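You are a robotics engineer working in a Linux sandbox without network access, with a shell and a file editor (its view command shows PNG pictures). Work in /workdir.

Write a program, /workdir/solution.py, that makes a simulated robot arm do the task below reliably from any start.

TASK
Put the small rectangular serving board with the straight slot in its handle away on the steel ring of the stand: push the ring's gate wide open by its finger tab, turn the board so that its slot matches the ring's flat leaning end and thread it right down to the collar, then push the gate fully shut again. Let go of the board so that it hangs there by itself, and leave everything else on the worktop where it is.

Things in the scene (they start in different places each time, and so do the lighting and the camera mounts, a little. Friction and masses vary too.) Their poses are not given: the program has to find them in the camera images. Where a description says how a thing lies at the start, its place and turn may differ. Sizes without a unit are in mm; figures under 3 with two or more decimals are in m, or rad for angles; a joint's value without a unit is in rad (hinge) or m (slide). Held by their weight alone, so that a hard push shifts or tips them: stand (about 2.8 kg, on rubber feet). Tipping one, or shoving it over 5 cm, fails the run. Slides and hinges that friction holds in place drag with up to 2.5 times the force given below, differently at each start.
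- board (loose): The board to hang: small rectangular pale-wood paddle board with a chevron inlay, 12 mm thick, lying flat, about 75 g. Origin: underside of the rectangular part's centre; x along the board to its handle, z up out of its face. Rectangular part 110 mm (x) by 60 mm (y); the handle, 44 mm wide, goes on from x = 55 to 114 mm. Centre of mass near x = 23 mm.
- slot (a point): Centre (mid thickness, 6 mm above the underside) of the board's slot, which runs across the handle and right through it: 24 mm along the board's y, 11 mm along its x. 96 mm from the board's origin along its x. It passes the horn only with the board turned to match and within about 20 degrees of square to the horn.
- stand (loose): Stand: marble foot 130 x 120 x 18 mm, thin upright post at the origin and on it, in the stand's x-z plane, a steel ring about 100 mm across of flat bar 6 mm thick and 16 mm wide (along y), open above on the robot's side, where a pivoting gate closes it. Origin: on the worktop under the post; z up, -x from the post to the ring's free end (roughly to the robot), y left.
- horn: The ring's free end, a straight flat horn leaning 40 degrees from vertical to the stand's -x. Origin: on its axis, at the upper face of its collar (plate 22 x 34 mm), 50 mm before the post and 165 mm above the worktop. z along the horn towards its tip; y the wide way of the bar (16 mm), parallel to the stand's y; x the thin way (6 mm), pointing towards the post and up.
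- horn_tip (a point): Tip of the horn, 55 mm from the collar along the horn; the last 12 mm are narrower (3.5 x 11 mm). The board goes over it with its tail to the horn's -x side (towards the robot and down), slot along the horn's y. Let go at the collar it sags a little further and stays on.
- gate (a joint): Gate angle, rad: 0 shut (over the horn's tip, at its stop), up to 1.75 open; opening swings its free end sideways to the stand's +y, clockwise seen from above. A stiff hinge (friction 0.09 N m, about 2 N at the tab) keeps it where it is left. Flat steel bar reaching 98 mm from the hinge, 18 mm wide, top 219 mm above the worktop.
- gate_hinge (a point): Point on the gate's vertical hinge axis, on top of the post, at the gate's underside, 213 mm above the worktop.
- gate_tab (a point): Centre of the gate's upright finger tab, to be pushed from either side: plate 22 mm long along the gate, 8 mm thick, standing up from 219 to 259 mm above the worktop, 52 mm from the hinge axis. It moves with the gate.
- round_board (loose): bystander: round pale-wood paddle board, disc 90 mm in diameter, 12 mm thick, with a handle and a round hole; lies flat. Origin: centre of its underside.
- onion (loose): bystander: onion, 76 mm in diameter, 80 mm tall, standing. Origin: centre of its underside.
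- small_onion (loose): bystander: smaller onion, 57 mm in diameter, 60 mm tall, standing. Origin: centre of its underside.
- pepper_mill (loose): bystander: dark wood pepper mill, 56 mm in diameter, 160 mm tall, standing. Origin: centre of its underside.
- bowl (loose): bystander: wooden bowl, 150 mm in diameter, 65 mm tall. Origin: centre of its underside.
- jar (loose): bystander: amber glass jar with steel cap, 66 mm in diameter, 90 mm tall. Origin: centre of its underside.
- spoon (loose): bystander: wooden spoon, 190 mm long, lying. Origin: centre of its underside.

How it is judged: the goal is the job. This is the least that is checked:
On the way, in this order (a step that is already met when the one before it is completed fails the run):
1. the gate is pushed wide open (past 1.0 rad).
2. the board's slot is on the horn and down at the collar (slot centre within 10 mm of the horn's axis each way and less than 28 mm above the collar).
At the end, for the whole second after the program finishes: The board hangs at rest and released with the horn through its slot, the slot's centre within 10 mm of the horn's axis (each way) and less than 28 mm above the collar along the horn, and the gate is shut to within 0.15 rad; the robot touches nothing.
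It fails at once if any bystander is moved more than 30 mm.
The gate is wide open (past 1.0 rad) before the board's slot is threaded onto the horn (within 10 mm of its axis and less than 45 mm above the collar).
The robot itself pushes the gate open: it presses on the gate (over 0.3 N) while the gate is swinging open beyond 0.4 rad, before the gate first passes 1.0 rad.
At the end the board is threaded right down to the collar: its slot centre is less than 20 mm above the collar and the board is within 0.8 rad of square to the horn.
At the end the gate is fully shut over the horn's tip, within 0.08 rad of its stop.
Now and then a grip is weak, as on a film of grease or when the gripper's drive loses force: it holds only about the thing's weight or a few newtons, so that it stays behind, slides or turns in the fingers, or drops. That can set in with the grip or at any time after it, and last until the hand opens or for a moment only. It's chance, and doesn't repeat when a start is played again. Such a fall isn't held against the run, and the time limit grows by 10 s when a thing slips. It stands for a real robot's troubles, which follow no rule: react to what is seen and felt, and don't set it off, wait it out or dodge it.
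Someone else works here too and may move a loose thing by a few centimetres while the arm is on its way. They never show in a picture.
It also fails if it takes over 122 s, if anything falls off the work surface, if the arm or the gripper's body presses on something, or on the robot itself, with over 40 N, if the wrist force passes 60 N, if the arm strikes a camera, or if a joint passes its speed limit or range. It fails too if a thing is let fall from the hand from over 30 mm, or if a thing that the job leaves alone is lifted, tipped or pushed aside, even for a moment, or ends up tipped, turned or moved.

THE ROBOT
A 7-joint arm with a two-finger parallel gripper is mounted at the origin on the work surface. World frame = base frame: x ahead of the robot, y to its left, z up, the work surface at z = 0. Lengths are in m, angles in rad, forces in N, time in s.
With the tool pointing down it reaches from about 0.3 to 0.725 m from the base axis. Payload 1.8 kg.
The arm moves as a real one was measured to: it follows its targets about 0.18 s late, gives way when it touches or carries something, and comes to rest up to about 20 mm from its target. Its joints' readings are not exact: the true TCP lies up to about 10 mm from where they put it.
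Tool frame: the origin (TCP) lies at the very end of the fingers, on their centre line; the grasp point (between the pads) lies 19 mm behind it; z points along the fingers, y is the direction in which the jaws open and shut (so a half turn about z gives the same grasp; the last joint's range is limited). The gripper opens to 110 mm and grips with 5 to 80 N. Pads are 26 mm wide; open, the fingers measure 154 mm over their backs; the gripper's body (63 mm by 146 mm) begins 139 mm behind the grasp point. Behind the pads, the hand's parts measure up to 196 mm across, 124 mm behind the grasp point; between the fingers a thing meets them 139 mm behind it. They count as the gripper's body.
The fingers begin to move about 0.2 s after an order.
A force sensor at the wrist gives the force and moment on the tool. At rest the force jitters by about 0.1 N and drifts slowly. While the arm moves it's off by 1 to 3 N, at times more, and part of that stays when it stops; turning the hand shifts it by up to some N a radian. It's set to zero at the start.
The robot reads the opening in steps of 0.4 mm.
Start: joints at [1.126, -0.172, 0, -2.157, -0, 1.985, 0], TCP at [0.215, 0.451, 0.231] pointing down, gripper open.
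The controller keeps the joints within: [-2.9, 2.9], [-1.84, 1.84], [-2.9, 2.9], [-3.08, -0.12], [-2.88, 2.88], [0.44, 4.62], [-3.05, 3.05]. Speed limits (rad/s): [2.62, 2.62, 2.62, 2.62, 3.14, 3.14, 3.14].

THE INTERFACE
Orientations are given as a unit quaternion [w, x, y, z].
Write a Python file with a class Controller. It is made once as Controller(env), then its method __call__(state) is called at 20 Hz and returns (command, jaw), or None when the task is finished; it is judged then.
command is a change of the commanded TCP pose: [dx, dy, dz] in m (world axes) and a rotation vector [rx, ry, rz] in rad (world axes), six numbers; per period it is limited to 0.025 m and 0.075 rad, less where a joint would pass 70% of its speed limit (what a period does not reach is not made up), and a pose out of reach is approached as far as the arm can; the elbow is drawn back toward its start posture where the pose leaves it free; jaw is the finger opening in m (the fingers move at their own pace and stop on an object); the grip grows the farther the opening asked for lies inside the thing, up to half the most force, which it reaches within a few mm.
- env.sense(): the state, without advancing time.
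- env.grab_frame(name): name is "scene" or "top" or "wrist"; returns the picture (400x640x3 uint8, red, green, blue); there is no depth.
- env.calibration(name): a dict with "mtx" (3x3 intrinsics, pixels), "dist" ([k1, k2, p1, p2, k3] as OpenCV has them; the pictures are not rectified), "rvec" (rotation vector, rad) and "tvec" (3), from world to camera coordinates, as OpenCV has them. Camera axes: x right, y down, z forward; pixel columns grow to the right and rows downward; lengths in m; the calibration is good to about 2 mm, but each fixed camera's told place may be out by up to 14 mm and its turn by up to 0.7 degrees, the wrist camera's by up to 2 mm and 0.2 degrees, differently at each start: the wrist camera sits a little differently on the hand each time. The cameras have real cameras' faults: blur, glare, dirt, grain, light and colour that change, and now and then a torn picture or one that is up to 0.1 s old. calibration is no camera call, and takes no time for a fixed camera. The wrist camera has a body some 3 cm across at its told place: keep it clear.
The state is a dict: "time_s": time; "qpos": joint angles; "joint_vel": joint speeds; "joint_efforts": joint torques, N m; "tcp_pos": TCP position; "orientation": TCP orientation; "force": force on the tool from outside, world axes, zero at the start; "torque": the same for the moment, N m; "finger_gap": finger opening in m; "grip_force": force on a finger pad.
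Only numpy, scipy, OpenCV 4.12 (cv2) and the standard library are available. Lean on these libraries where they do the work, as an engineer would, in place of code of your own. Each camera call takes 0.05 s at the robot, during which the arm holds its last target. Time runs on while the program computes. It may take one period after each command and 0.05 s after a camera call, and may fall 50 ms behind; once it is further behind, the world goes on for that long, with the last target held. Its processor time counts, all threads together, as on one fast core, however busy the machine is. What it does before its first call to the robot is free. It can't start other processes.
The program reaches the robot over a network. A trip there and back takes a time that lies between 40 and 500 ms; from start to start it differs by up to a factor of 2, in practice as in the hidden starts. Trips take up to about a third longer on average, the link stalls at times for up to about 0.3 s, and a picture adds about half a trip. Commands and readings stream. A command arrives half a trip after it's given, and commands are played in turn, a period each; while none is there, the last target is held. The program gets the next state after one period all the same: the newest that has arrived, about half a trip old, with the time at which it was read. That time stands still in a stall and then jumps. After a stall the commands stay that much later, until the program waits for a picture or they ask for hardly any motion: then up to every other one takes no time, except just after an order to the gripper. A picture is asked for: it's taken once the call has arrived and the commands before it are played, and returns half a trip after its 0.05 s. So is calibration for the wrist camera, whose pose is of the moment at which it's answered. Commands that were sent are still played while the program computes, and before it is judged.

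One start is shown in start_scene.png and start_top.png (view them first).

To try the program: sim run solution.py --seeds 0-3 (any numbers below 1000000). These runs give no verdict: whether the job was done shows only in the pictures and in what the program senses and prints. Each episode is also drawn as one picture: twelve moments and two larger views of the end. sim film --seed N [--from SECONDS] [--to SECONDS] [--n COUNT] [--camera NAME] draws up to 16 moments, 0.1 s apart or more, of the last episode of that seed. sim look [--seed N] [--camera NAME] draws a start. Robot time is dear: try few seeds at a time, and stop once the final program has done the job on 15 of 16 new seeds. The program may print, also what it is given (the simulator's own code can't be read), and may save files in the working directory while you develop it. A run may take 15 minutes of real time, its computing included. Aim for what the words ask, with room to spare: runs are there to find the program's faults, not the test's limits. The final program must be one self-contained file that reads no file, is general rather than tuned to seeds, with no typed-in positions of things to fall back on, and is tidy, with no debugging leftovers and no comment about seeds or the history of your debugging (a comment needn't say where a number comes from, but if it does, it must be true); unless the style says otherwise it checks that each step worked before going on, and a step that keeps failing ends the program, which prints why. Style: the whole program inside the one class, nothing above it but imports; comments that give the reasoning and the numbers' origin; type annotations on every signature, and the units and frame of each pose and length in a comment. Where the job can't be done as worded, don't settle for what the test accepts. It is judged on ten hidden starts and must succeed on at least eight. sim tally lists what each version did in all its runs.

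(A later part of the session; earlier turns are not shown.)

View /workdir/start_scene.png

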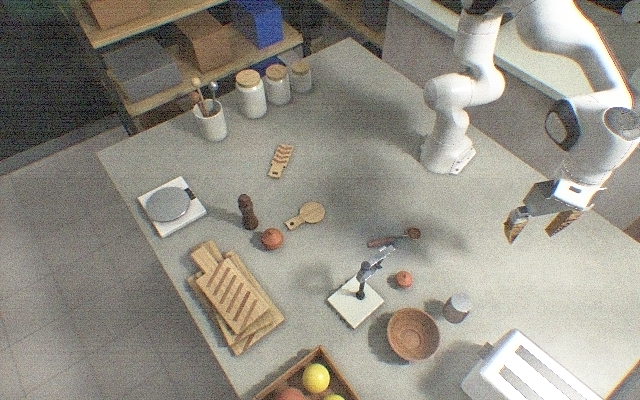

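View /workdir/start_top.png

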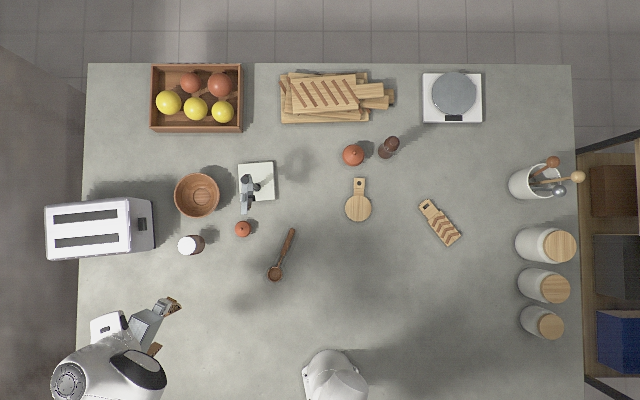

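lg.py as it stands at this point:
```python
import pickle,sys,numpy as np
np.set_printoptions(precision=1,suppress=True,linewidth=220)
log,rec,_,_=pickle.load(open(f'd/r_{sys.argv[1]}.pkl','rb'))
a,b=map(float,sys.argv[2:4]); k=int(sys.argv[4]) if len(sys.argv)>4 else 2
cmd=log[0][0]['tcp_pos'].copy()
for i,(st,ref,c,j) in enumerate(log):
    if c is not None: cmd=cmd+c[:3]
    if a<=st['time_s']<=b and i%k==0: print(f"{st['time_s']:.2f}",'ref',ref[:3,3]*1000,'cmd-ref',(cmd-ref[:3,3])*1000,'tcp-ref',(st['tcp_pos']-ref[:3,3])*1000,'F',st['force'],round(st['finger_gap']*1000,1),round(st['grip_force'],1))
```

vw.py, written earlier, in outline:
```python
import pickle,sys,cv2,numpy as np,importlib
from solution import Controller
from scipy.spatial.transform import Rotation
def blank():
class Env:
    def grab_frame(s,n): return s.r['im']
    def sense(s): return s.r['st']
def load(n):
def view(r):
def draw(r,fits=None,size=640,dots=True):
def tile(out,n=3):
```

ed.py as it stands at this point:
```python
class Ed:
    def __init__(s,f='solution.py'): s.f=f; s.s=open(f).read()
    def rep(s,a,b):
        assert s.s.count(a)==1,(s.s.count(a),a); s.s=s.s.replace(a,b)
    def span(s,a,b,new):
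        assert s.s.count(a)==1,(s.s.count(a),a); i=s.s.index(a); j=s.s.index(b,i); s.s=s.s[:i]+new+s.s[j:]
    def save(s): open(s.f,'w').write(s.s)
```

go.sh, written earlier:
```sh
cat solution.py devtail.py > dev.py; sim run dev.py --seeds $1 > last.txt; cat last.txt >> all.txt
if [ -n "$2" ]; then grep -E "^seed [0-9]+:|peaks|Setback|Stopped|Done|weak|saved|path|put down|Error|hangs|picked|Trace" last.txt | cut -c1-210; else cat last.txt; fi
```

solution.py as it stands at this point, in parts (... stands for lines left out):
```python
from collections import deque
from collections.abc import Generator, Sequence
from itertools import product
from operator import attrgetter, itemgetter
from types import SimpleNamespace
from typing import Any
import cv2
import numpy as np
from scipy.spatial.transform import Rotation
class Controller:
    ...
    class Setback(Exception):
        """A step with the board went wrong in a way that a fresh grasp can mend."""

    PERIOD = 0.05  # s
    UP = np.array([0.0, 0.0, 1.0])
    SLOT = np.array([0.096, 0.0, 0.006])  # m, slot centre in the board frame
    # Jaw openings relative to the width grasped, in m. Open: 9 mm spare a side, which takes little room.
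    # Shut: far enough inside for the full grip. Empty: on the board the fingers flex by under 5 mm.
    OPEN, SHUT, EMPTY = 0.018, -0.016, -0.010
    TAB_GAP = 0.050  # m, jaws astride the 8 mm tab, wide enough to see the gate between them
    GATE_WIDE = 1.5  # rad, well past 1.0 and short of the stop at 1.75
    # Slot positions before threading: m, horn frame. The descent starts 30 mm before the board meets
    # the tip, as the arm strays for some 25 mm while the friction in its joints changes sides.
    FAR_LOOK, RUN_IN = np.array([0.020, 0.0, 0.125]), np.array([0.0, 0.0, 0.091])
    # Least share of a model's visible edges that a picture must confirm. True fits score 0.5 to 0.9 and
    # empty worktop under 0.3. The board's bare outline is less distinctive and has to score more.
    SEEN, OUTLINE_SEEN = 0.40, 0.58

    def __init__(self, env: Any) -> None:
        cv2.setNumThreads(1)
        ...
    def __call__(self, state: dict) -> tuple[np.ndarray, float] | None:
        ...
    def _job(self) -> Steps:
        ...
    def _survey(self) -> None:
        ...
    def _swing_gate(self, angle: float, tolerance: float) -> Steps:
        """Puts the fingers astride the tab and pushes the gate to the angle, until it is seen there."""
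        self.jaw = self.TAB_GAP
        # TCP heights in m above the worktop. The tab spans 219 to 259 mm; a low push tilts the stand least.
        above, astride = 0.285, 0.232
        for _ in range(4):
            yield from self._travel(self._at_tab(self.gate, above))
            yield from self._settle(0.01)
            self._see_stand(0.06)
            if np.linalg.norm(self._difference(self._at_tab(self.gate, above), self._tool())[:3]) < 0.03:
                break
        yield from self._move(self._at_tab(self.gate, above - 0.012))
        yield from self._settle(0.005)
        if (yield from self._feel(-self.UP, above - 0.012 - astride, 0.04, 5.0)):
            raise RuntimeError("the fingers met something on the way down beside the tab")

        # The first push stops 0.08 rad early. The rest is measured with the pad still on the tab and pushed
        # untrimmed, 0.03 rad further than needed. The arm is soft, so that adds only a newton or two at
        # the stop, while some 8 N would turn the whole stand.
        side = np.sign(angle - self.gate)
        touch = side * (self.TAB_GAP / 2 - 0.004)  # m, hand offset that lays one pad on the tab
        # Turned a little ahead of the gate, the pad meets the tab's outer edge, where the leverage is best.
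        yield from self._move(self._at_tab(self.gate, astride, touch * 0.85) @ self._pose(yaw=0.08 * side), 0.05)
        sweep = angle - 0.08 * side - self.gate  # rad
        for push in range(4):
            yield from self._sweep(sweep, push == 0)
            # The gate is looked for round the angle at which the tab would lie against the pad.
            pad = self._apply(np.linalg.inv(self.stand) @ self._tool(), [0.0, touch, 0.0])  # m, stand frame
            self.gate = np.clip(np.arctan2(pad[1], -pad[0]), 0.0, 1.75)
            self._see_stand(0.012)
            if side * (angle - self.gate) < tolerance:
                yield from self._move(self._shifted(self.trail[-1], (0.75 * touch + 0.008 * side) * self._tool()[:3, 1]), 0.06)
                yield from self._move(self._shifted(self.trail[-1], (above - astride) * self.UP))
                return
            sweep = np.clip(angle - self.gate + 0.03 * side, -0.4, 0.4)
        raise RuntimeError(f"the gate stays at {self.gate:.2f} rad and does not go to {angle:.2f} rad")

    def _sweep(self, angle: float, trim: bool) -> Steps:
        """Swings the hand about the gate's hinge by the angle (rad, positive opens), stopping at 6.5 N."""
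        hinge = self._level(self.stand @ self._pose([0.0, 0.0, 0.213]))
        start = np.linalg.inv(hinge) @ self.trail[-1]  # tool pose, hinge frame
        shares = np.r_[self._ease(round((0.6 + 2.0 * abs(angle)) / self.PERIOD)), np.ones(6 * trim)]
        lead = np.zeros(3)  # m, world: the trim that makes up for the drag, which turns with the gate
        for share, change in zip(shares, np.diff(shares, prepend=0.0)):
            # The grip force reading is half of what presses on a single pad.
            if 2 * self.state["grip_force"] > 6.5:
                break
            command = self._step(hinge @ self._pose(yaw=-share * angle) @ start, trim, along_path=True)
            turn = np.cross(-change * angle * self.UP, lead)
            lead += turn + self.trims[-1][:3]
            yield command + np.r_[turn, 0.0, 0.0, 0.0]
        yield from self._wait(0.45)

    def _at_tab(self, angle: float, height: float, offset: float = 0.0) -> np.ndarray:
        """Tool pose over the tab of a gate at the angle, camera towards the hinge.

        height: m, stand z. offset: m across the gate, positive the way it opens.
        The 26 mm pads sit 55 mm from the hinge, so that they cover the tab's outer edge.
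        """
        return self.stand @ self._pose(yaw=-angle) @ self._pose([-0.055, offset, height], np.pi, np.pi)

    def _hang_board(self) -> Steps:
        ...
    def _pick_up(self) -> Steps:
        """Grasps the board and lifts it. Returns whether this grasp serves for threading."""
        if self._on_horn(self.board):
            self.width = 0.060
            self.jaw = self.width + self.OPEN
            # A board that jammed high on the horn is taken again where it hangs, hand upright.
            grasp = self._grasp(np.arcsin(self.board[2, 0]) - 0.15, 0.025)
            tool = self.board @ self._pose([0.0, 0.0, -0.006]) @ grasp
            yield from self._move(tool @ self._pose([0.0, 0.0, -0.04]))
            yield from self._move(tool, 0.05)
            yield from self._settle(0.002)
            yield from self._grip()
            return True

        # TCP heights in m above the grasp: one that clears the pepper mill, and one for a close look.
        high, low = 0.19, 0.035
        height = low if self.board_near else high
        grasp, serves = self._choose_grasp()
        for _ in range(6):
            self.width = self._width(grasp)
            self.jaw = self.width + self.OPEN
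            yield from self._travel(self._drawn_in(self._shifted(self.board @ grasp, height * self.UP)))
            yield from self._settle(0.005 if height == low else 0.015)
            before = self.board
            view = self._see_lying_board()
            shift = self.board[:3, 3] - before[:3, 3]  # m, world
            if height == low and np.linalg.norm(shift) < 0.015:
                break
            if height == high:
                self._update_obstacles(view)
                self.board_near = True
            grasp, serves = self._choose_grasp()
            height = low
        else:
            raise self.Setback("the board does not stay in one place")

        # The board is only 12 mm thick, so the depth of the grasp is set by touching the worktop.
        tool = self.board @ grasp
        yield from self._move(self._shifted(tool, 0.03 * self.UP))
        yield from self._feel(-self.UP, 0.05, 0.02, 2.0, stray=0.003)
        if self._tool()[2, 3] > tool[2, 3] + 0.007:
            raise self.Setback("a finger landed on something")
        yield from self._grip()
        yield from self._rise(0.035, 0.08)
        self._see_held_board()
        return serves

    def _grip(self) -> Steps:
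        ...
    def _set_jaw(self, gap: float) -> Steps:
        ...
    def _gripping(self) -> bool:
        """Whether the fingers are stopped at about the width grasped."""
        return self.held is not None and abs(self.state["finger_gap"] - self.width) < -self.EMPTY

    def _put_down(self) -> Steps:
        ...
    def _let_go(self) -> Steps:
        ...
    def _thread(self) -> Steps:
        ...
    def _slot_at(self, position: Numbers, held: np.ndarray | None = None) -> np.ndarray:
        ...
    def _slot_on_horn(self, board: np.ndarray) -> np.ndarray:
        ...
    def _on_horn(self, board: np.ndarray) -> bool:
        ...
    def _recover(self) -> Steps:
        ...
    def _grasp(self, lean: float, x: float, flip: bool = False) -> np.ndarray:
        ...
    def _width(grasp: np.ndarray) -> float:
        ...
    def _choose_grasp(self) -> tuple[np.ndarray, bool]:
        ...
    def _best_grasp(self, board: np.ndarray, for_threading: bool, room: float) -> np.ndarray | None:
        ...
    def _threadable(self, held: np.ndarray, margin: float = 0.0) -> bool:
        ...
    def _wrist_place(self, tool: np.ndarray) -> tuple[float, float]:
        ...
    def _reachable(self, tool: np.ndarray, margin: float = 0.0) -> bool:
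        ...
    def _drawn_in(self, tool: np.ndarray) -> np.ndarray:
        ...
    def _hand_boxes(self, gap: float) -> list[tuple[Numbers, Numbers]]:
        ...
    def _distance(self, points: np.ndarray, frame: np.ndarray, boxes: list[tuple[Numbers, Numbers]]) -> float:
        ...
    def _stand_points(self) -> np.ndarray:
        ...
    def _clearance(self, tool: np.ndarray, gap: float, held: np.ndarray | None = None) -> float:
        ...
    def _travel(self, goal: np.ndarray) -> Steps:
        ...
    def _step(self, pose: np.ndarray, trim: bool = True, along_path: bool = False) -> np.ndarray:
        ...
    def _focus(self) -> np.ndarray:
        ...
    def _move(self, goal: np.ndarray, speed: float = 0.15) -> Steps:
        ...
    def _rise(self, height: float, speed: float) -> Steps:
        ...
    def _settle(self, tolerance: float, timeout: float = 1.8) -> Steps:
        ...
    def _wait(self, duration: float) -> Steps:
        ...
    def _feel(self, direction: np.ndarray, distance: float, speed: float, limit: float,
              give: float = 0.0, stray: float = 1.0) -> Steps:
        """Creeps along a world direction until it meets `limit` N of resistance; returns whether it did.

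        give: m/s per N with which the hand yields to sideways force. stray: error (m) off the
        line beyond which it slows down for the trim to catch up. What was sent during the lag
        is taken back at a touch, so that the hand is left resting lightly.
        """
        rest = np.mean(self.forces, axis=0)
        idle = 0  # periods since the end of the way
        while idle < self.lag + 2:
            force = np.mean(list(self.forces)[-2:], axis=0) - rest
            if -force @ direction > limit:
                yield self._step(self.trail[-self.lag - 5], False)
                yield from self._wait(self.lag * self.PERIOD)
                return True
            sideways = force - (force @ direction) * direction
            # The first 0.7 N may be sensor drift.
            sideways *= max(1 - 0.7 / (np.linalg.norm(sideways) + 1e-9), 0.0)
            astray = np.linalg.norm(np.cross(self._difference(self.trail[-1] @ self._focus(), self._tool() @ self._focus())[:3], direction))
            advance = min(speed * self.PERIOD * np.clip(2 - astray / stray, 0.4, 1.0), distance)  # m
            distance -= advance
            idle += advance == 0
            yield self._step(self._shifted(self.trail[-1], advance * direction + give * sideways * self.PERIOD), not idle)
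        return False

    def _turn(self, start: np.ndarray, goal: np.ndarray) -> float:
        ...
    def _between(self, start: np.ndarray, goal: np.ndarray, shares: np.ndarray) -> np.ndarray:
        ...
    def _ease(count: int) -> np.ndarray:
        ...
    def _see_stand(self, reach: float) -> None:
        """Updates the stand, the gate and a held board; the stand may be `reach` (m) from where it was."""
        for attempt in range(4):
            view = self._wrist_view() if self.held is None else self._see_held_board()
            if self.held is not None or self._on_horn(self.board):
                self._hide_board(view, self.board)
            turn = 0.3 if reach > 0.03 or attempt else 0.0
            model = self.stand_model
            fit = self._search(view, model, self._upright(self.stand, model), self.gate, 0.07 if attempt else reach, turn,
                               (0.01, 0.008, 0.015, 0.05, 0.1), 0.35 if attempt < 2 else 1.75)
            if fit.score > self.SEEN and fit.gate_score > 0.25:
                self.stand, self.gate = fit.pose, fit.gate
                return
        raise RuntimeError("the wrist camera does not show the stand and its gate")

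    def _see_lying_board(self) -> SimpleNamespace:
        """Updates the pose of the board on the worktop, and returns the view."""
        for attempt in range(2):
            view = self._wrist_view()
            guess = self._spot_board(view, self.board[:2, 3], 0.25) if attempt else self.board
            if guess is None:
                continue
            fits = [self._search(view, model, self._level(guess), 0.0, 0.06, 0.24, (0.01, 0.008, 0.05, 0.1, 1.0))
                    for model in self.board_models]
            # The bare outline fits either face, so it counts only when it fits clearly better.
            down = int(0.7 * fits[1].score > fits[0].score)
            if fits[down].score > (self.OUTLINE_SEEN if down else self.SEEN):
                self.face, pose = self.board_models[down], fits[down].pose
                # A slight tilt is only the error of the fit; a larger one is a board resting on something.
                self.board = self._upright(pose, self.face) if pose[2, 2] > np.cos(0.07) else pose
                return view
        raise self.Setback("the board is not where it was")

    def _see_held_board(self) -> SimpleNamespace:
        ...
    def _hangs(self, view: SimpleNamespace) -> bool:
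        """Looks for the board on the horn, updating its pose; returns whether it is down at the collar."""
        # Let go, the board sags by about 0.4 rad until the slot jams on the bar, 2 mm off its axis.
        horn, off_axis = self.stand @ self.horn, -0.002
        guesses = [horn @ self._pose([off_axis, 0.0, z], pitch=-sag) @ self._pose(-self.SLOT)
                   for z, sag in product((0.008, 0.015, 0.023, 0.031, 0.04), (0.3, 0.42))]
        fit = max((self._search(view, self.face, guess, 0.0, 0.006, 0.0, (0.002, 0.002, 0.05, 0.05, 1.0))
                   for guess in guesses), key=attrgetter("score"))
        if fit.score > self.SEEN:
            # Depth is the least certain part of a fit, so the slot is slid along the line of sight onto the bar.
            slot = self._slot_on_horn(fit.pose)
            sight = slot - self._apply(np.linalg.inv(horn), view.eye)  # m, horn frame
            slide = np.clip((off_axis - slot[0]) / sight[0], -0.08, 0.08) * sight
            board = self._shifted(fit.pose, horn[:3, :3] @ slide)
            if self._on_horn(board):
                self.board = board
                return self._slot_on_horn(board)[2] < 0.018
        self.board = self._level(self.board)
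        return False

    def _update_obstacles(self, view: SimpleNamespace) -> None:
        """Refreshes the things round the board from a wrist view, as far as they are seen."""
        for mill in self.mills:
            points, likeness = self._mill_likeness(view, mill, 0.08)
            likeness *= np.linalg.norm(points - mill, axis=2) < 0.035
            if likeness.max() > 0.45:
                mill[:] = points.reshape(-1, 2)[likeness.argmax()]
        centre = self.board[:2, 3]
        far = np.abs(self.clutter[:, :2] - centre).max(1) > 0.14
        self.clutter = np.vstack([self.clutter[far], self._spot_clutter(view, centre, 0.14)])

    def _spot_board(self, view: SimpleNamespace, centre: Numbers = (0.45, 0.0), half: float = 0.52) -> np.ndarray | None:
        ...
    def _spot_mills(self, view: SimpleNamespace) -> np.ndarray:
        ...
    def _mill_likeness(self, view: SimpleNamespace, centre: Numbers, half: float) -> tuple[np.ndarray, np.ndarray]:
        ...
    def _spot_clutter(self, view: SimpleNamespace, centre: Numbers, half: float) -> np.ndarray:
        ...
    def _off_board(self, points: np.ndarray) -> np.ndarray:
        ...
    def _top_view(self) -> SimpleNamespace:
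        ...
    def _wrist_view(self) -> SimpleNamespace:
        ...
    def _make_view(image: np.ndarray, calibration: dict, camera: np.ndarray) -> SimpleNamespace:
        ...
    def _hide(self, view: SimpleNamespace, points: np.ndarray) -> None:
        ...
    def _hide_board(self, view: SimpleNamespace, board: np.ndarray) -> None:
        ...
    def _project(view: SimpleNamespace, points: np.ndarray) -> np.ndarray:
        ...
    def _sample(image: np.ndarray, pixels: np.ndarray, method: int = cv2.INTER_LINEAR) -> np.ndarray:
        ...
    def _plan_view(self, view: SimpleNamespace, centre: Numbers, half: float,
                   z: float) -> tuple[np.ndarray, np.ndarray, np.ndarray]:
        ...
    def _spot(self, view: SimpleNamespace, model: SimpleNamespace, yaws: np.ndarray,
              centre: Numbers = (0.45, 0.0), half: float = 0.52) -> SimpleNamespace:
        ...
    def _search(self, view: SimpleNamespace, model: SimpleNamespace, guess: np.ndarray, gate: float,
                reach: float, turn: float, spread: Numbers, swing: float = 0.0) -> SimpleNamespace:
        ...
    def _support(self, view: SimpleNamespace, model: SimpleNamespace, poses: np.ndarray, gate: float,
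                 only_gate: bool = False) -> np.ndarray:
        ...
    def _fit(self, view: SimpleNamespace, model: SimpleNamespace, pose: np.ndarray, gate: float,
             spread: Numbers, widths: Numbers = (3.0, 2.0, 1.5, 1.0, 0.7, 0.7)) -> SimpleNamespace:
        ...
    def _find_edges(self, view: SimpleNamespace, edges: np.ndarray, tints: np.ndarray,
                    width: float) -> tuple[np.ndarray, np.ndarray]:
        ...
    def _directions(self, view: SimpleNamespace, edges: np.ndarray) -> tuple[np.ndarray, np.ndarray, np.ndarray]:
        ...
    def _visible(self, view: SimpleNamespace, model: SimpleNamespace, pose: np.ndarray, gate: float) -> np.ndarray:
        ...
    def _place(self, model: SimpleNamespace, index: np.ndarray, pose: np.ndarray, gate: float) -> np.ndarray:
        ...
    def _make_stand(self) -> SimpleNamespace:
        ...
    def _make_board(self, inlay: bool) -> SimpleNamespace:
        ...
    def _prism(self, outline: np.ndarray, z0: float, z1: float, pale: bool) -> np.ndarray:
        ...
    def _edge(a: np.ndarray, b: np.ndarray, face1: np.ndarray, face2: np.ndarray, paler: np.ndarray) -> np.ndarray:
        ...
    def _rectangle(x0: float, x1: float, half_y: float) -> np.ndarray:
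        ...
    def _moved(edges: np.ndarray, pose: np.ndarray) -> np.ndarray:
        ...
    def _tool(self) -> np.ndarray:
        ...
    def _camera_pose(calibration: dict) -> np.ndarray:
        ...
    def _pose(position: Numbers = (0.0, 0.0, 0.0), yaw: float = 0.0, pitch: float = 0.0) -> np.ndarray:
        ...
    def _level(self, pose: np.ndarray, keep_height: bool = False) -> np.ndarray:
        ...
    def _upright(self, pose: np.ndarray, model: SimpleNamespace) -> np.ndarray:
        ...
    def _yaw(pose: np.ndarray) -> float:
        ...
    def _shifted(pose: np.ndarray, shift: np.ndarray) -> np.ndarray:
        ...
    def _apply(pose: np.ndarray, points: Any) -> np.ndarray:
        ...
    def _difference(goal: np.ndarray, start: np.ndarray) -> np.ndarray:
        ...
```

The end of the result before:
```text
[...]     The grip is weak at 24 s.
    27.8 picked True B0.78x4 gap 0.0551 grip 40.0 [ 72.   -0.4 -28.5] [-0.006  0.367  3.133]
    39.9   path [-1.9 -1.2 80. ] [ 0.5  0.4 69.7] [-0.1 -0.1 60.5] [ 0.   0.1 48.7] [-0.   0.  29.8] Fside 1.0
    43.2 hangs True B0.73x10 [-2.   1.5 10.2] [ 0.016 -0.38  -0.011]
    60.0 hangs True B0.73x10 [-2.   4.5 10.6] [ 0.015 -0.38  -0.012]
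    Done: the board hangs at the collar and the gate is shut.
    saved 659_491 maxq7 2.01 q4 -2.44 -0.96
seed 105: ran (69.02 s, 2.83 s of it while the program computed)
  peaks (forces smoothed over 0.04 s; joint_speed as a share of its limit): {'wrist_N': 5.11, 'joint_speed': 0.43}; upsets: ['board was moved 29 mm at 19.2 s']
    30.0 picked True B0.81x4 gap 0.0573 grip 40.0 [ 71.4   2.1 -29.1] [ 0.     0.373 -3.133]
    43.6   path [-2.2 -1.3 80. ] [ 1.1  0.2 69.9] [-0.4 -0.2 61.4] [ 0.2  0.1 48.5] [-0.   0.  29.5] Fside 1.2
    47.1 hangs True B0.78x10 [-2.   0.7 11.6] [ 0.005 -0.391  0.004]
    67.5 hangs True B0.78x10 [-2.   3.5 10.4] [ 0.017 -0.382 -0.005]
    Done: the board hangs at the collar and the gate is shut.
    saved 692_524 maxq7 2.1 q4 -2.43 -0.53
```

```bash
cd /workdir; awk '/^seed 100:/,/saved/' last.txt | cut -c1-200| sed -n 8,22p; awk '/^seed 105:/,/saved/' last.txt | cut -c1-200; python3 lg.py 664_631 26 45 14 | cut -c1-6,90-; python3 -c "
from vw import *
log=pickle.load(open('d/r_692_524.pkl','rb'))[0]
for l in log[::10]:
    if l[0]['qpos'][3]>-.95: print(round(l[0]['time_s'],1),l[0]['qpos'],l[1][:3,3],(l[0]['tcp_pos']-l[1][:3,3])*1000,np.round(C._wrist_place(l[1]),3))
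"
```

```text
    14.6   sweep 1.31 radius 49.0 60.0 51.0 z 230.0 pad N 2.7 1.9
    15.2 stand S0.87x1 tip [593.1  81.6 205.4] [-0.275 -0.011 -0.01 ] gate 1.436
    16.1 grasp True x 0.018 lean 0.35 flip False clear 0.073 tips 0.056 [ 0.52 -1.78]
    18.7 lying B0.86x1 P0.84x1 [ 637.1 -117.9   -3.9] [-2.161  0.     0.   ]
    18.7 mills [ 0.7638 -0.2629]
    18.7 grasp True x 0.018 lean 0.35 flip False clear 0.076 tips 0.045 [ 0.52 -1.77]
    22.4 lying B0.82x1 P0.84x1 [ 636.6 -113.9   -3.4] [-2.154  0.     0.   ]
    25.2 feel True from 22.7 err0 [-1.7  3.2 -5.2] tcp [ 626.4 -128.8    2.2] Fmax 6.3 Fend [-2.5  1.   4.8]
    29.0 picked True B0.82x4 gap 0.0507 grip 40.0 [ 73.7   1.  -24.1] [ 0.003  0.363 -3.135]
    34.5 stand S0.86x1 B0.83x4 tip [595.4  86.6 209.1] [-0.272 -0.002 -0.005] gate 1.422 slot [ 15.6  -5.4 126.2] inhand [ 73.7   0.7 -24.2] [-0.004  0.361  3.127]
    36.6 stand S0.81x1 B0.83x4 tip [594.4  87.3 208.3] [-0.271 -0.001 -0.005] gate 1.418 slot [ 1.8  1.4 90.9] inhand [ 73.7   0.8 -25.3] [-0.003  0.366  3.127]
    Setback at 44 s: the board has slipped out of the fingers.
    46.5 hangs True B0.78x10 [-2.  -0.7 13.4] [ 0.014 -0.383 -0.006]
    51.1 stand S0.82x1 tip [593.8  80.5 206.3] [-0.275 -0.011 -0.012] gate 1.433
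    54.0 feel False from 52.4 err0 [ 0.8 -2.   0.7] tcp [681.3 112.2 231.1] Fmax 1.0 Fend [ 0.8 -0.5 -0.2]
seed 105: ran (69.02 s, 2.83 s of it while the program computed)
  peaks (forces smoothed over 0.04 s; joint_speed as a share of its limit): {'wrist_N': 5.11, 'joint_speed': 0.43}; upsets: ['board was moved 29 mm at 19.2 s']
  printed:
    lag 8
    0.7 survey stand [0.6921 0.2324] 0.01 0.13 board [ 0.5245 -0.3432] -1.56 mills [ 0.717  -0.1962]
    5.3 stand S0.91x1 tip [598.  201.5 204.6] [ 0.006 -0.014 -0.012] gate 0.133
    7.2 stand S0.88x1 tip [597.4 202.5 203.8] [ 0.008 -0.015 -0.014] gate 0.132
    9.9 feel False from 8.3 err0 [-0.2  0.4  0.3] tcp [626.  210.6 227.1] Fmax 1.0 Fend [ 0.2  0.3 -0.2]
    14.2   sweep 1.29 radius 51.0 61.0 54.0 z 229.0 pad N 3.9 0.0
    14.8 stand S0.82x1 tip [594.4 204.3 205.1] [ 0.008 -0.009 -0.013] gate 1.738
    15.7 grasp True x 0.018 lean 0.35 flip False clear 0.178 tips 0.162 [ 0.64 -0.78]
    20.7 lying B0.86x1 P0.83x1 [ 526.3 -358.4   -4.9] [-1.548  0.     0.   ]
    20.7 mills [ 0.6907 -0.2527]
    20.7 grasp True x 0.018 lean 0.35 flip False clear 0.127 tips 0.127 [ 0.64 -0.8 ]
    23.8 lying B0.83x1 P0.86x1 [ 527.3 -355.    -4.4] [-1.543  0.     0.   ]
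    26.7 feel True from 24.1 err0 [ 0.3  4.6 -7.1] tcp [ 528.7 -374.     1.6] Fmax 4.4 Fend [-0.2  0.6  2.4]
    30.0 picked True B0.81x4 gap 0.0573 grip 40.0 [ 71.4   2.1 -29.1] [ 0.     0.373 -3.133]
    34.6 stand S0.77x1 B0.76x4 tip [598.1 208.7 210.8] [ 0.02  -0.006 -0.008] gate 1.749 slot [ 12.4  -2.7 126. ] inhand [ 71.1   1.8 -29.4] [-0.008  0.374  3.131]
    37.5 stand S0.76x1 B0.78x4 tip [597.1 210.2 209.4] [ 0.014 -0.005 -0.008] gate 1.746 slot [ 1.4 -1.9 91.6] inhand [ 71.4   2.1 -30.2] [-0.008  0.375  3.127]
    43.6   path [-2.2 -1.3 80. ] [ 1.1  0.2 69.9] [-0.4 -0.2 61.4] [ 0.2  0.1 48.5] [-0.   0.  29.5] Fside 1.2
    43.6 feel True from 37.8 err0 [-1.1  2.6 -1. ] tcp [571.9 212.  119.1] Fmax 4.3 Fend [-3.4  0.   2.7]
    44.4 stand S0.76x1 B0.77x4 tip [596.2 210.8 208.9] [ 0.015 -0.003 -0.011] gate 1.745 slot [1.5 1.7 7.6] inhand [ 69.8   2.1 -33.1] [-0.     0.423 -3.136]
    47.1 hangs True B0.78x10 [-2.   0.7 11.6] [ 0.005 -0.391  0.004]
    52.6 stand S0.84x1 tip [595.7 204.6 205.7] [ 0.003 -0.015 -0.014] gate 1.744
    56.5 feel False from 54.9 err0 [ 0.3 -1.2  1.4] tcp [685.8 259.6 228.6] Fmax 1.3 Fend [-0.4 -0.  -0.4]
    61.5   sweep -1.66 radius 49.0 59.0 51.0 z 231.0 pad N 3.3 2.3
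    61.9 stand S0.89x1 tip [596.6 203.2 203.5] [ 0.008 -0.013 -0.012] gate 0.095
    63.3   sweep -0.13 radius 52.0 53.0 52.0 z 234.0 pad N 3.8 3.6
    63.6 stand S0.86x1 tip [597.1 202.9 204.2] [ 0.008 -0.011 -0.012] gate 0.013
    67.1 stand S0.77x1 tip [599.1 204.9 206.9] [ 0.008 -0.007 -0.007] gate 0.009
    67.5 hangs True B0.78x10 [-2.   3.5 10.4] [ 0.017 -0.382 -0.005]
    Done: the board hangs at the collar and the gate is shut.
    saved 692_524 maxq7 2.1 q4 -2.43 -0.53
26.65 0.4 0.9 0.2] 57.3 40.1
27.35 -0.1  1.3 -0.3] 57.3 40.0
28.05 3  0.2 -0.5] 50.7 40.0
29.32 -0.1  0.5 -0.5] 50.7 40.0
30.03 F [ 0.   0.5 -0.6] 50.7 40.0
30.73 0.  0.4 0.8] 50.7 40.0
31.43 3 -0.4 -0.7] 50.7 40.0
32.13 1  0.8 -1.2] 50.7 40.0
32.83 0.8 -0.8] 50.7 40.0
33.53 0.8 -2.8] 50.7 40.0
34.91  -0.4] 50.7 40.0
35.59  -0.4] 50.7 40.0
36.94  -0.4] 50.7 40.0
37.63 0.1 -0.5] 50.7 40.0
38.34  -0.4] 50.7 40.0
39.04  -0.8] 50.7 40.0
39.73  -0.6] 50.7 40.0
40.44  -0.3] 50.7 40.0
41.14  -0.5] 50.7 40.0
41.84  -0.7] 50.7 40.0
42.54  -0.6] 50.7 40.0
43.24  -0.1] 50.4 40.0
43.92   0.1] 49.3 40.0
44.64   0.4] 78.1 0.0
12.9 [ 0.429  0.71  -0.083 -0.921  0.021  1.592  1.479] [0.687 0.261 0.229] [-5.268  2.338 -1.358] [ 0.697 -1.787]
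13.4 [ 0.398  0.903 -0.086 -0.587  0.043  1.456  1.704] [0.692 0.261 0.229] [13.114  0.607 -1.565] [ 0.701 -1.859]
13.9 [ 0.395  0.837 -0.087 -0.707  0.043  1.53   1.813] [0.692 0.261 0.229] [17.922 -3.75  -1.301] [ 0.701 -1.859]
51.0 [ 0.395  0.812 -0.032 -0.598 -0.003  1.385  2.092] [0.69  0.267 0.286] [-8.258 -2.466 -3.083] [ 0.719 -2.105]
51.5 [ 0.392  0.834 -0.032 -0.529  0.     1.366  2.092] [0.69  0.267 0.286] [-2.579 -1.255  9.985] [ 0.719 -2.105]
51.9 [ 0.391  0.817 -0.032 -0.601  0.004  1.411  2.092] [0.69  0.267 0.286] [-0.382 -0.281 -5.867] [ 0.719 -2.105]
53.0 [ 0.389  0.817 -0.032 -0.596  0.004  1.411  2.093] [0.689 0.26  0.272] [ 1.587  6.081 10.311] [ 0.706 -2.111]
53.4 [ 0.386  0.727 -0.032 -0.785  0.004  1.521  2.099] [0.689 0.26  0.272] [ 3.996  2.322 -0.739] [ 0.706 -2.111]
54.0 [ 0.385  0.662 -0.032 -0.883  0.004  1.548  2.102] [0.689 0.26  0.272] [-6.219 -2.515  3.577] [ 0.706 -2.111]
54.5 [ 0.385  0.662 -0.031 -0.887  0.004  1.549  2.103] [0.689 0.26  0.272] [-6.903 -2.224  2.003] [ 0.706 -2.111]
54.9 [ 0.385  0.69  -0.03  -0.851  0.004  1.549  2.103] [0.689 0.26  0.27 ] [-0.273  1.214  0.557] [ 0.705 -2.111]
55.5 [ 0.383  0.713 -0.029 -0.82   0.004  1.549  2.103] [0.689 0.26  0.25 ] [ 6.052  2.624 17.999] [ 0.698 -2.111]
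56.0 [ 0.382  0.679 -0.027 -0.937  0.004  1.624  2.103] [0.689 0.26  0.231] [ 3.939  1.23  13.609] [ 0.691 -2.111]
```

```bash
cd /workdir; python3 - <<'E'
from ed import Ed
e=Ed()
e.span("    # Shut: far enough inside","    TAB_GAP",'''    # Shut: far enough inside for the full grip. The fingers flex by up to 5 mm on a full grasp; by
    # more than SHALLOW when only their tips still hold, and by more than EMPTY when nothing is there.
    OPEN, SHALLOW, EMPTY, SHUT = 0.018, -0.007, -0.020, -0.030
''')
e.rep('''abs(self.state["finger_gap"] - self.width) < -self.EMPTY''','''self.EMPTY < self.state["finger_gap"] - self.width < 0.01''')
e.rep('''        self._see_held_board()
        return serves''','''        self._see_held_board()
        if self.state["finger_gap"] < self.width + self.SHALLOW:
            raise self.Setback("the board has slid to the very tips of the fingers")
        return serves''')
e.rep("The descent starts 30 mm before","The descent starts 40 mm before"); e.rep("for some 25 mm while","for up to 30 mm while")
e.rep("np.array([0.0, 0.0, 0.091])","np.array([0.0, 0.0, 0.101])"); e.rep("np.array([0.020, 0.0, 0.125])","np.array([0.015, 0.0, 0.125])")
e.rep("np.clip(2 - astray / stray, 0.4, 1.0)","np.clip(2 - astray / stray, 0.3, 1.0)")
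e.rep('''            likeness *= np.linalg.norm(points - mill, axis=2) < 0.035
''','''            # Along the line of sight many places look alike, so the nearest of them is favoured.
            likeness *= np.exp(-0.5 * np.sum((points - mill) ** 2, axis=2) / 0.03 ** 2)
''')
e.rep('''        return self.stand @ self._pose(yaw=-angle) @ self._pose([-0.055, offset, height], np.pi, np.pi)
''','''        return self._leant(self.stand @ self._pose(yaw=-angle) @ self._pose([-0.055, offset, height], np.pi, np.pi), 1)

    def _leant(self, tool: np.ndarray, sign: int) -> np.ndarray:
        """The tool pose with the hand leant towards the base (sign 1), or with that undone (-1).

        With the stand over 0.63 m away an upright hand at the tab would pull the elbow nearly
        straight, where the arm follows badly. Each 0.1 rad of lean brings the wrist 35 mm in.
        """
        x, y = self.stand[:2, 3]
        lean = np.clip(2.5 * (np.hypot(x, y) - 0.63), 0.0, 0.3)  # rad
        leant = tool.copy()
        leant[:3, :3] = Rotation.from_rotvec(sign * lean * np.array([y, -x, 0.0]) / np.hypot(x, y)).as_matrix() @ tool[:3, :3]
        return leant
''')
e.rep("start = np.linalg.inv(hinge) @ self.trail[-1]  # tool pose, hinge frame","start = np.linalg.inv(hinge) @ self._leant(self.trail[-1], -1)  # tool pose, hinge frame")
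e.rep("command = self._step(hinge @ self._pose(yaw=-share * angle) @ start, trim, along_path=True)","command = self._step(self._leant(hinge @ self._pose(yaw=-share * angle) @ start, 1), trim, along_path=True)")
e.rep("(0.75 * touch + 0.008 * side) * self._tool()[:3, 1]), 0.06)","(0.75 * touch + 0.008 * side) * self._tool()[:3, 1] * [1, 1, 0]), 0.06)")
e.span("            # Depth is the least certain part","            slot = self._slot_on_horn(fit.pose)",'''            self._hide_board(view, fit.pose)
            self._fit_stand(view, 0.006, 0.0, 0.0)
            horn = self.stand @ self.horn
            # Depth is the least certain part of a fit, so the slot is slid along the line of sight onto the bar.
''')
e.span("            turn = 0.3 if reach > 0.03","    def _see_lying_board",'''            # Each failed picture widens the search.
            turn = 0.3 if reach > 0.03 or attempt else 0.0  # rad
            if self._fit_stand(view, 0.07 if attempt else reach, turn, 0.35 if attempt < 2 else 1.75):
                return
        raise RuntimeError("the wrist camera does not show the stand and its gate")

    def _fit_stand(self, view: SimpleNamespace, reach: float, turn: float, swing: float) -> bool:
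        """Updates the stand and gate from a view if it shows them; the ranges (m, rad) are those of _search."""
        fit = self._search(view, self.stand_model, self._upright(self.stand, self.stand_model), self.gate, reach, turn,
                           (0.01, 0.008, 0.015, 0.05, 0.1), swing)
        seen = fit.score > self.SEEN and fit.gate_score > 0.25
        if seen:
            self.stand, self.gate = fit.pose, fit.gate
        return seen

''')
e.save()
E
python3 -c "
from vw import *
C.stand=C._pose([.69,.23,0]); print(C._wrist_place(C._at_tab(1.5,.285)),C._at_tab(1.5,.285))"
sh go.sh 105-110 q;  grep -E "sweep" last.txt
```

```text
(0.633629560969687, np.float64(-1.8955496090538473)) [[ 0.078 -0.97   0.229  0.686]
 [-0.995 -0.062  0.076  0.285]
 [-0.06  -0.233 -0.971  0.285]
 [ 0.     0.     0.     1.   ]]
seed 105: ran (65.64 s, 2.23 s of it while the program computed)
  peaks (forces smoothed over 0.04 s; joint_speed as a share of its limit): {'wrist_N': 4.7, 'joint_speed': 0.37}; upsets: ['board was moved 29 mm at 19.5 s']
    30.8 picked True B0.80x4 gap 0.0573 grip 40.0 [ 72.1   2.2 -28.5] [ 0.002  0.368 -3.136]
    44.3   path [ 0.5 -0.2 80. ] [-0.6 -0.3 69.9] [ 0.2  0.1 60.7] [-0.1 -0.  48.7] [ 0.   0.1 30. ] Fside 1.0
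    47.7 hangs True S0.79x1 B0.80x10 [-2.   1.5 13. ] [ 0.005 -0.391  0.003]
    64.1 hangs True S0.88x1 B0.77x10 [-2.   2.7 10. ] [ 0.009 -0.399  0.003]
    Done: the board hangs at the collar and the gate is shut.
    saved 692_524 maxq7 1.91 q4 -2.44 -1.19
seed 106: ran (97.17 s, 2.66 s of it while the program computed)
  peaks (forces smoothed over 0.04 s; joint_speed as a share of its limit): {'wrist_N': 8.33, 'joint_speed': 0.49}
    The grip is weak at 28 s.
    32.3 picked False B0.87x4 gap 0.0548 grip 40.0 [-79.2   0.2 -15.7] [ 3.142  0.194 -3.136]
    41.0 put down [ 0.5466 -0.1363 -0.    ] 3.1003667965493613
    54.8 picked True B0.81x4 gap 0.0555 grip 40.0 [ 72.2   1.  -31.2] [ 0.006  0.365 -3.133]
    70.2   path [ 0.1 -0.6 79.6] [-0.4 -0.1 70.3] [ 0.1  0.  60.6] [-0.2  0.8 49.1] [-0.   1.  30.3] Fside 1.3
    76.0   path [ 0.2 -5.8 27.7] [ 0.2 -5.8 27.7] [ 0.2 -5.8 27.7] [ 0.2 -5.8 27.7] [ 0.2 -5.8 27.7] Fside 2.5
    79.6 hangs True S0.79x1 B0.72x10 [-2.   2.7  9.5] [ 0.017 -0.407 -0.012]
    95.5 hangs True S0.86x1 B0.77x10 [-2.   3.7  9.4] [ 0.012 -0.378 -0.008]
    Done: the board hangs at the collar and the gate is shut.
    saved 628_658 maxq7 2.69 q4 -2.72 -1.53
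seed 107: ran (65.65 s, 2.17 s of it while the program computed)
  peaks (forces smoothed over 0.04 s; joint_speed as a share of its limit): {'wrist_N': 5.3, 'joint_speed': 0.41}
    29.5 picked True B0.84x4 gap 0.0573 grip 40.0 [ 72.1   1.1 -27.1] [0.004 0.366 3.138]
    43.2   path [ 1.  -0.2 79.6] [-0.7 -0.1 69.6] [ 0.1  0.  61. ] [ 0.1  0.  49.1] [ 0.1  0.  30.5] Fside 0.9
    46.9 hangs True S0.79x1 B0.83x10 [-2.  -0.5  9.7] [ 0.002 -0.389  0.014]
    64.1 hangs True S0.88x1 B0.79x10 [-2.  -0.2  9.5] [ 0.006 -0.388  0.009]
    Done: the board hangs at the collar and the gate is shut.
    saved 671_485 maxq7 1.64 q4 -2.58 -1.15
seed 108: ran (61.24 s, 2.11 s of it while the program computed)
  peaks (forces smoothed over 0.04 s; joint_speed as a share of its limit): {'wrist_N': 5.69, 'joint_speed': 0.43}; upsets: ['board was moved 27 mm at 14.8 s']
    26.1 picked True B0.75x4 gap 0.0573 grip 40.0 [ 58.   -0.3 -22.3] [-0.01   0.372  3.12 ]
    40.5   path [-1.1 -0.  80.3] [-2.  -0.  70.1] [ 0.8  0.3 62.1] [-1.   1.7 49.5] [ 0.5 -1.1 29.4] Fside 0.9
    43.7 hangs True S0.80x1 B0.83x10 [-2.  -0.1  9.4] [ 0.012 -0.378 -0.01 ]
    59.6 hangs True S0.86x1 B0.74x10 [-2.  -0.1  8.5] [ 0.019 -0.396 -0.018]
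    Done: the board hangs at the collar and the gate is shut.
    saved 550_648 maxq7 1.91 q4 -2.81 -1.25
seed 109: ran (92.47 s, 2.73 s of it while the program computed)
  peaks (forces smoothed over 0.04 s; joint_speed as a share of its limit): {'wrist_N': 6.23, 'joint_speed': 0.47}
    29.9 picked False B0.89x4 gap 0.0533 grip 40.0 [118.2   2.6  64.5] [ 0.001 -0.477  3.131]
    39.8 put down [ 0.6582 -0.0914  0.    ] -1.4853533338052778
    The grip is weak at 49 s.
    53.4 picked True B0.80x4 gap 0.0555 grip 40.0 [106.    2.6 -30.9] [-0.001  0.27   3.138]
    69.3   path [-2.7  1.6 80.1] [ 0.8 -0.4 69.9] [-0.3 -0.5 60.9] [-1.  -1.2 48.7] [-0.5  0.  29.8] Fside 1.2
    73.3 hangs True S0.78x1 B0.81x10 [-2.   3.2 10.1] [ 0.007 -0.402 -0.008]
    90.8 hangs True S0.84x1 B0.79x10 [-2.   3.4  8.1] [ 0.009 -0.388 -0.013]
    Done: the board hangs at the collar and the gate is shut.
    saved 500_647 maxq7 2.1 q4 -2.89 -1.28
seed 110: ran (69.49 s, 2.54 s of it while the program computed)
  peaks (forces smoothed over 0.04 s; joint_speed as a share of its limit): {'wrist_N': 6.13, 'joint_speed': 0.37}
    30.2 picked True B0.83x4 gap 0.0573 grip 40.0 [ 68.8   0.8 -34.1] [ 0.004  0.457 -3.131]
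    44.1   path [ 0.4 -0.2 80.1] [-0.1  0.1 69.5] [-0.3 -0.1 60.6] [ 0.1  0.1 48.6] [-0.   0.  30.1] Fside 0.9
    47.7 hangs True S0.77x1 B0.80x10 [-2.   2.9  9.7] [ 0.007 -0.404  0.001]
    68.0 hangs True S0.88x1 B0.77x10 [-2.   2.6  9.7] [ 0.008 -0.397  0.007]
    Done: the board hangs at the collar and the gate is shut.
    saved 632_604 maxq7 1.93 q4 -2.35 -1.45
    15.7   sweep 1.28 radius 48.0 60.0 50.0 z 229.0 pad N 3.6 3.0
    60.3   sweep -1.44 radius 49.0 56.0 56.0 z 227.0 pad N 3.6 2.8
    15.4   sweep 1.39 radius 47.0 59.0 52.0 z 230.0 pad N 2.3 1.6
    91.3   sweep -1.37 radius 53.0 55.0 53.0 z 231.0 pad N 3.7 3.0
    14.5   sweep 1.33 radius 46.0 58.0 53.0 z 229.0 pad N 3.8 3.1
    58.2   sweep -1.33 radius 52.0 55.0 53.0 z 229.0 pad N 3.9 3.5
    60.0   sweep -0.08 radius 52.0 53.0 52.0 z 235.0 pad N 4.3 4.0
    12.3   sweep 1.24 radius 52.0 59.0 53.0 z 230.0 pad N 3.1 2.1
    54.6   sweep -1.31 radius 52.0 56.0 54.0 z 229.0 pad N 2.8 2.1
    56.2   sweep -0.1 radius 50.0 51.0 50.0 z 231.0 pad N 4.0 3.3
    13.9   sweep 1.23 radius 53.0 57.0 53.0 z 228.0 pad N 2.8 1.9
    84.9   sweep -1.34 radius 51.0 56.0 53.0 z 229.0 pad N 2.8 2.0
    86.8   sweep -0.11 radius 54.0 55.0 54.0 z 232.0 pad N 3.4 3.0
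    14.8   sweep 1.31 radius 50.0 57.0 53.0 z 229.0 pad N 3.1 2.6
    60.5   sweep -1.34 radius 50.0 56.0 51.0 z 227.0 pad N 3.7 2.7
    62.2   sweep -0.1 radius 49.0 50.0 50.0 z 228.0 pad N 3.4 3.1
    63.9   sweep -0.08 radius 49.0 49.0 49.0 z 230.0 pad N 4.3 4.3
```

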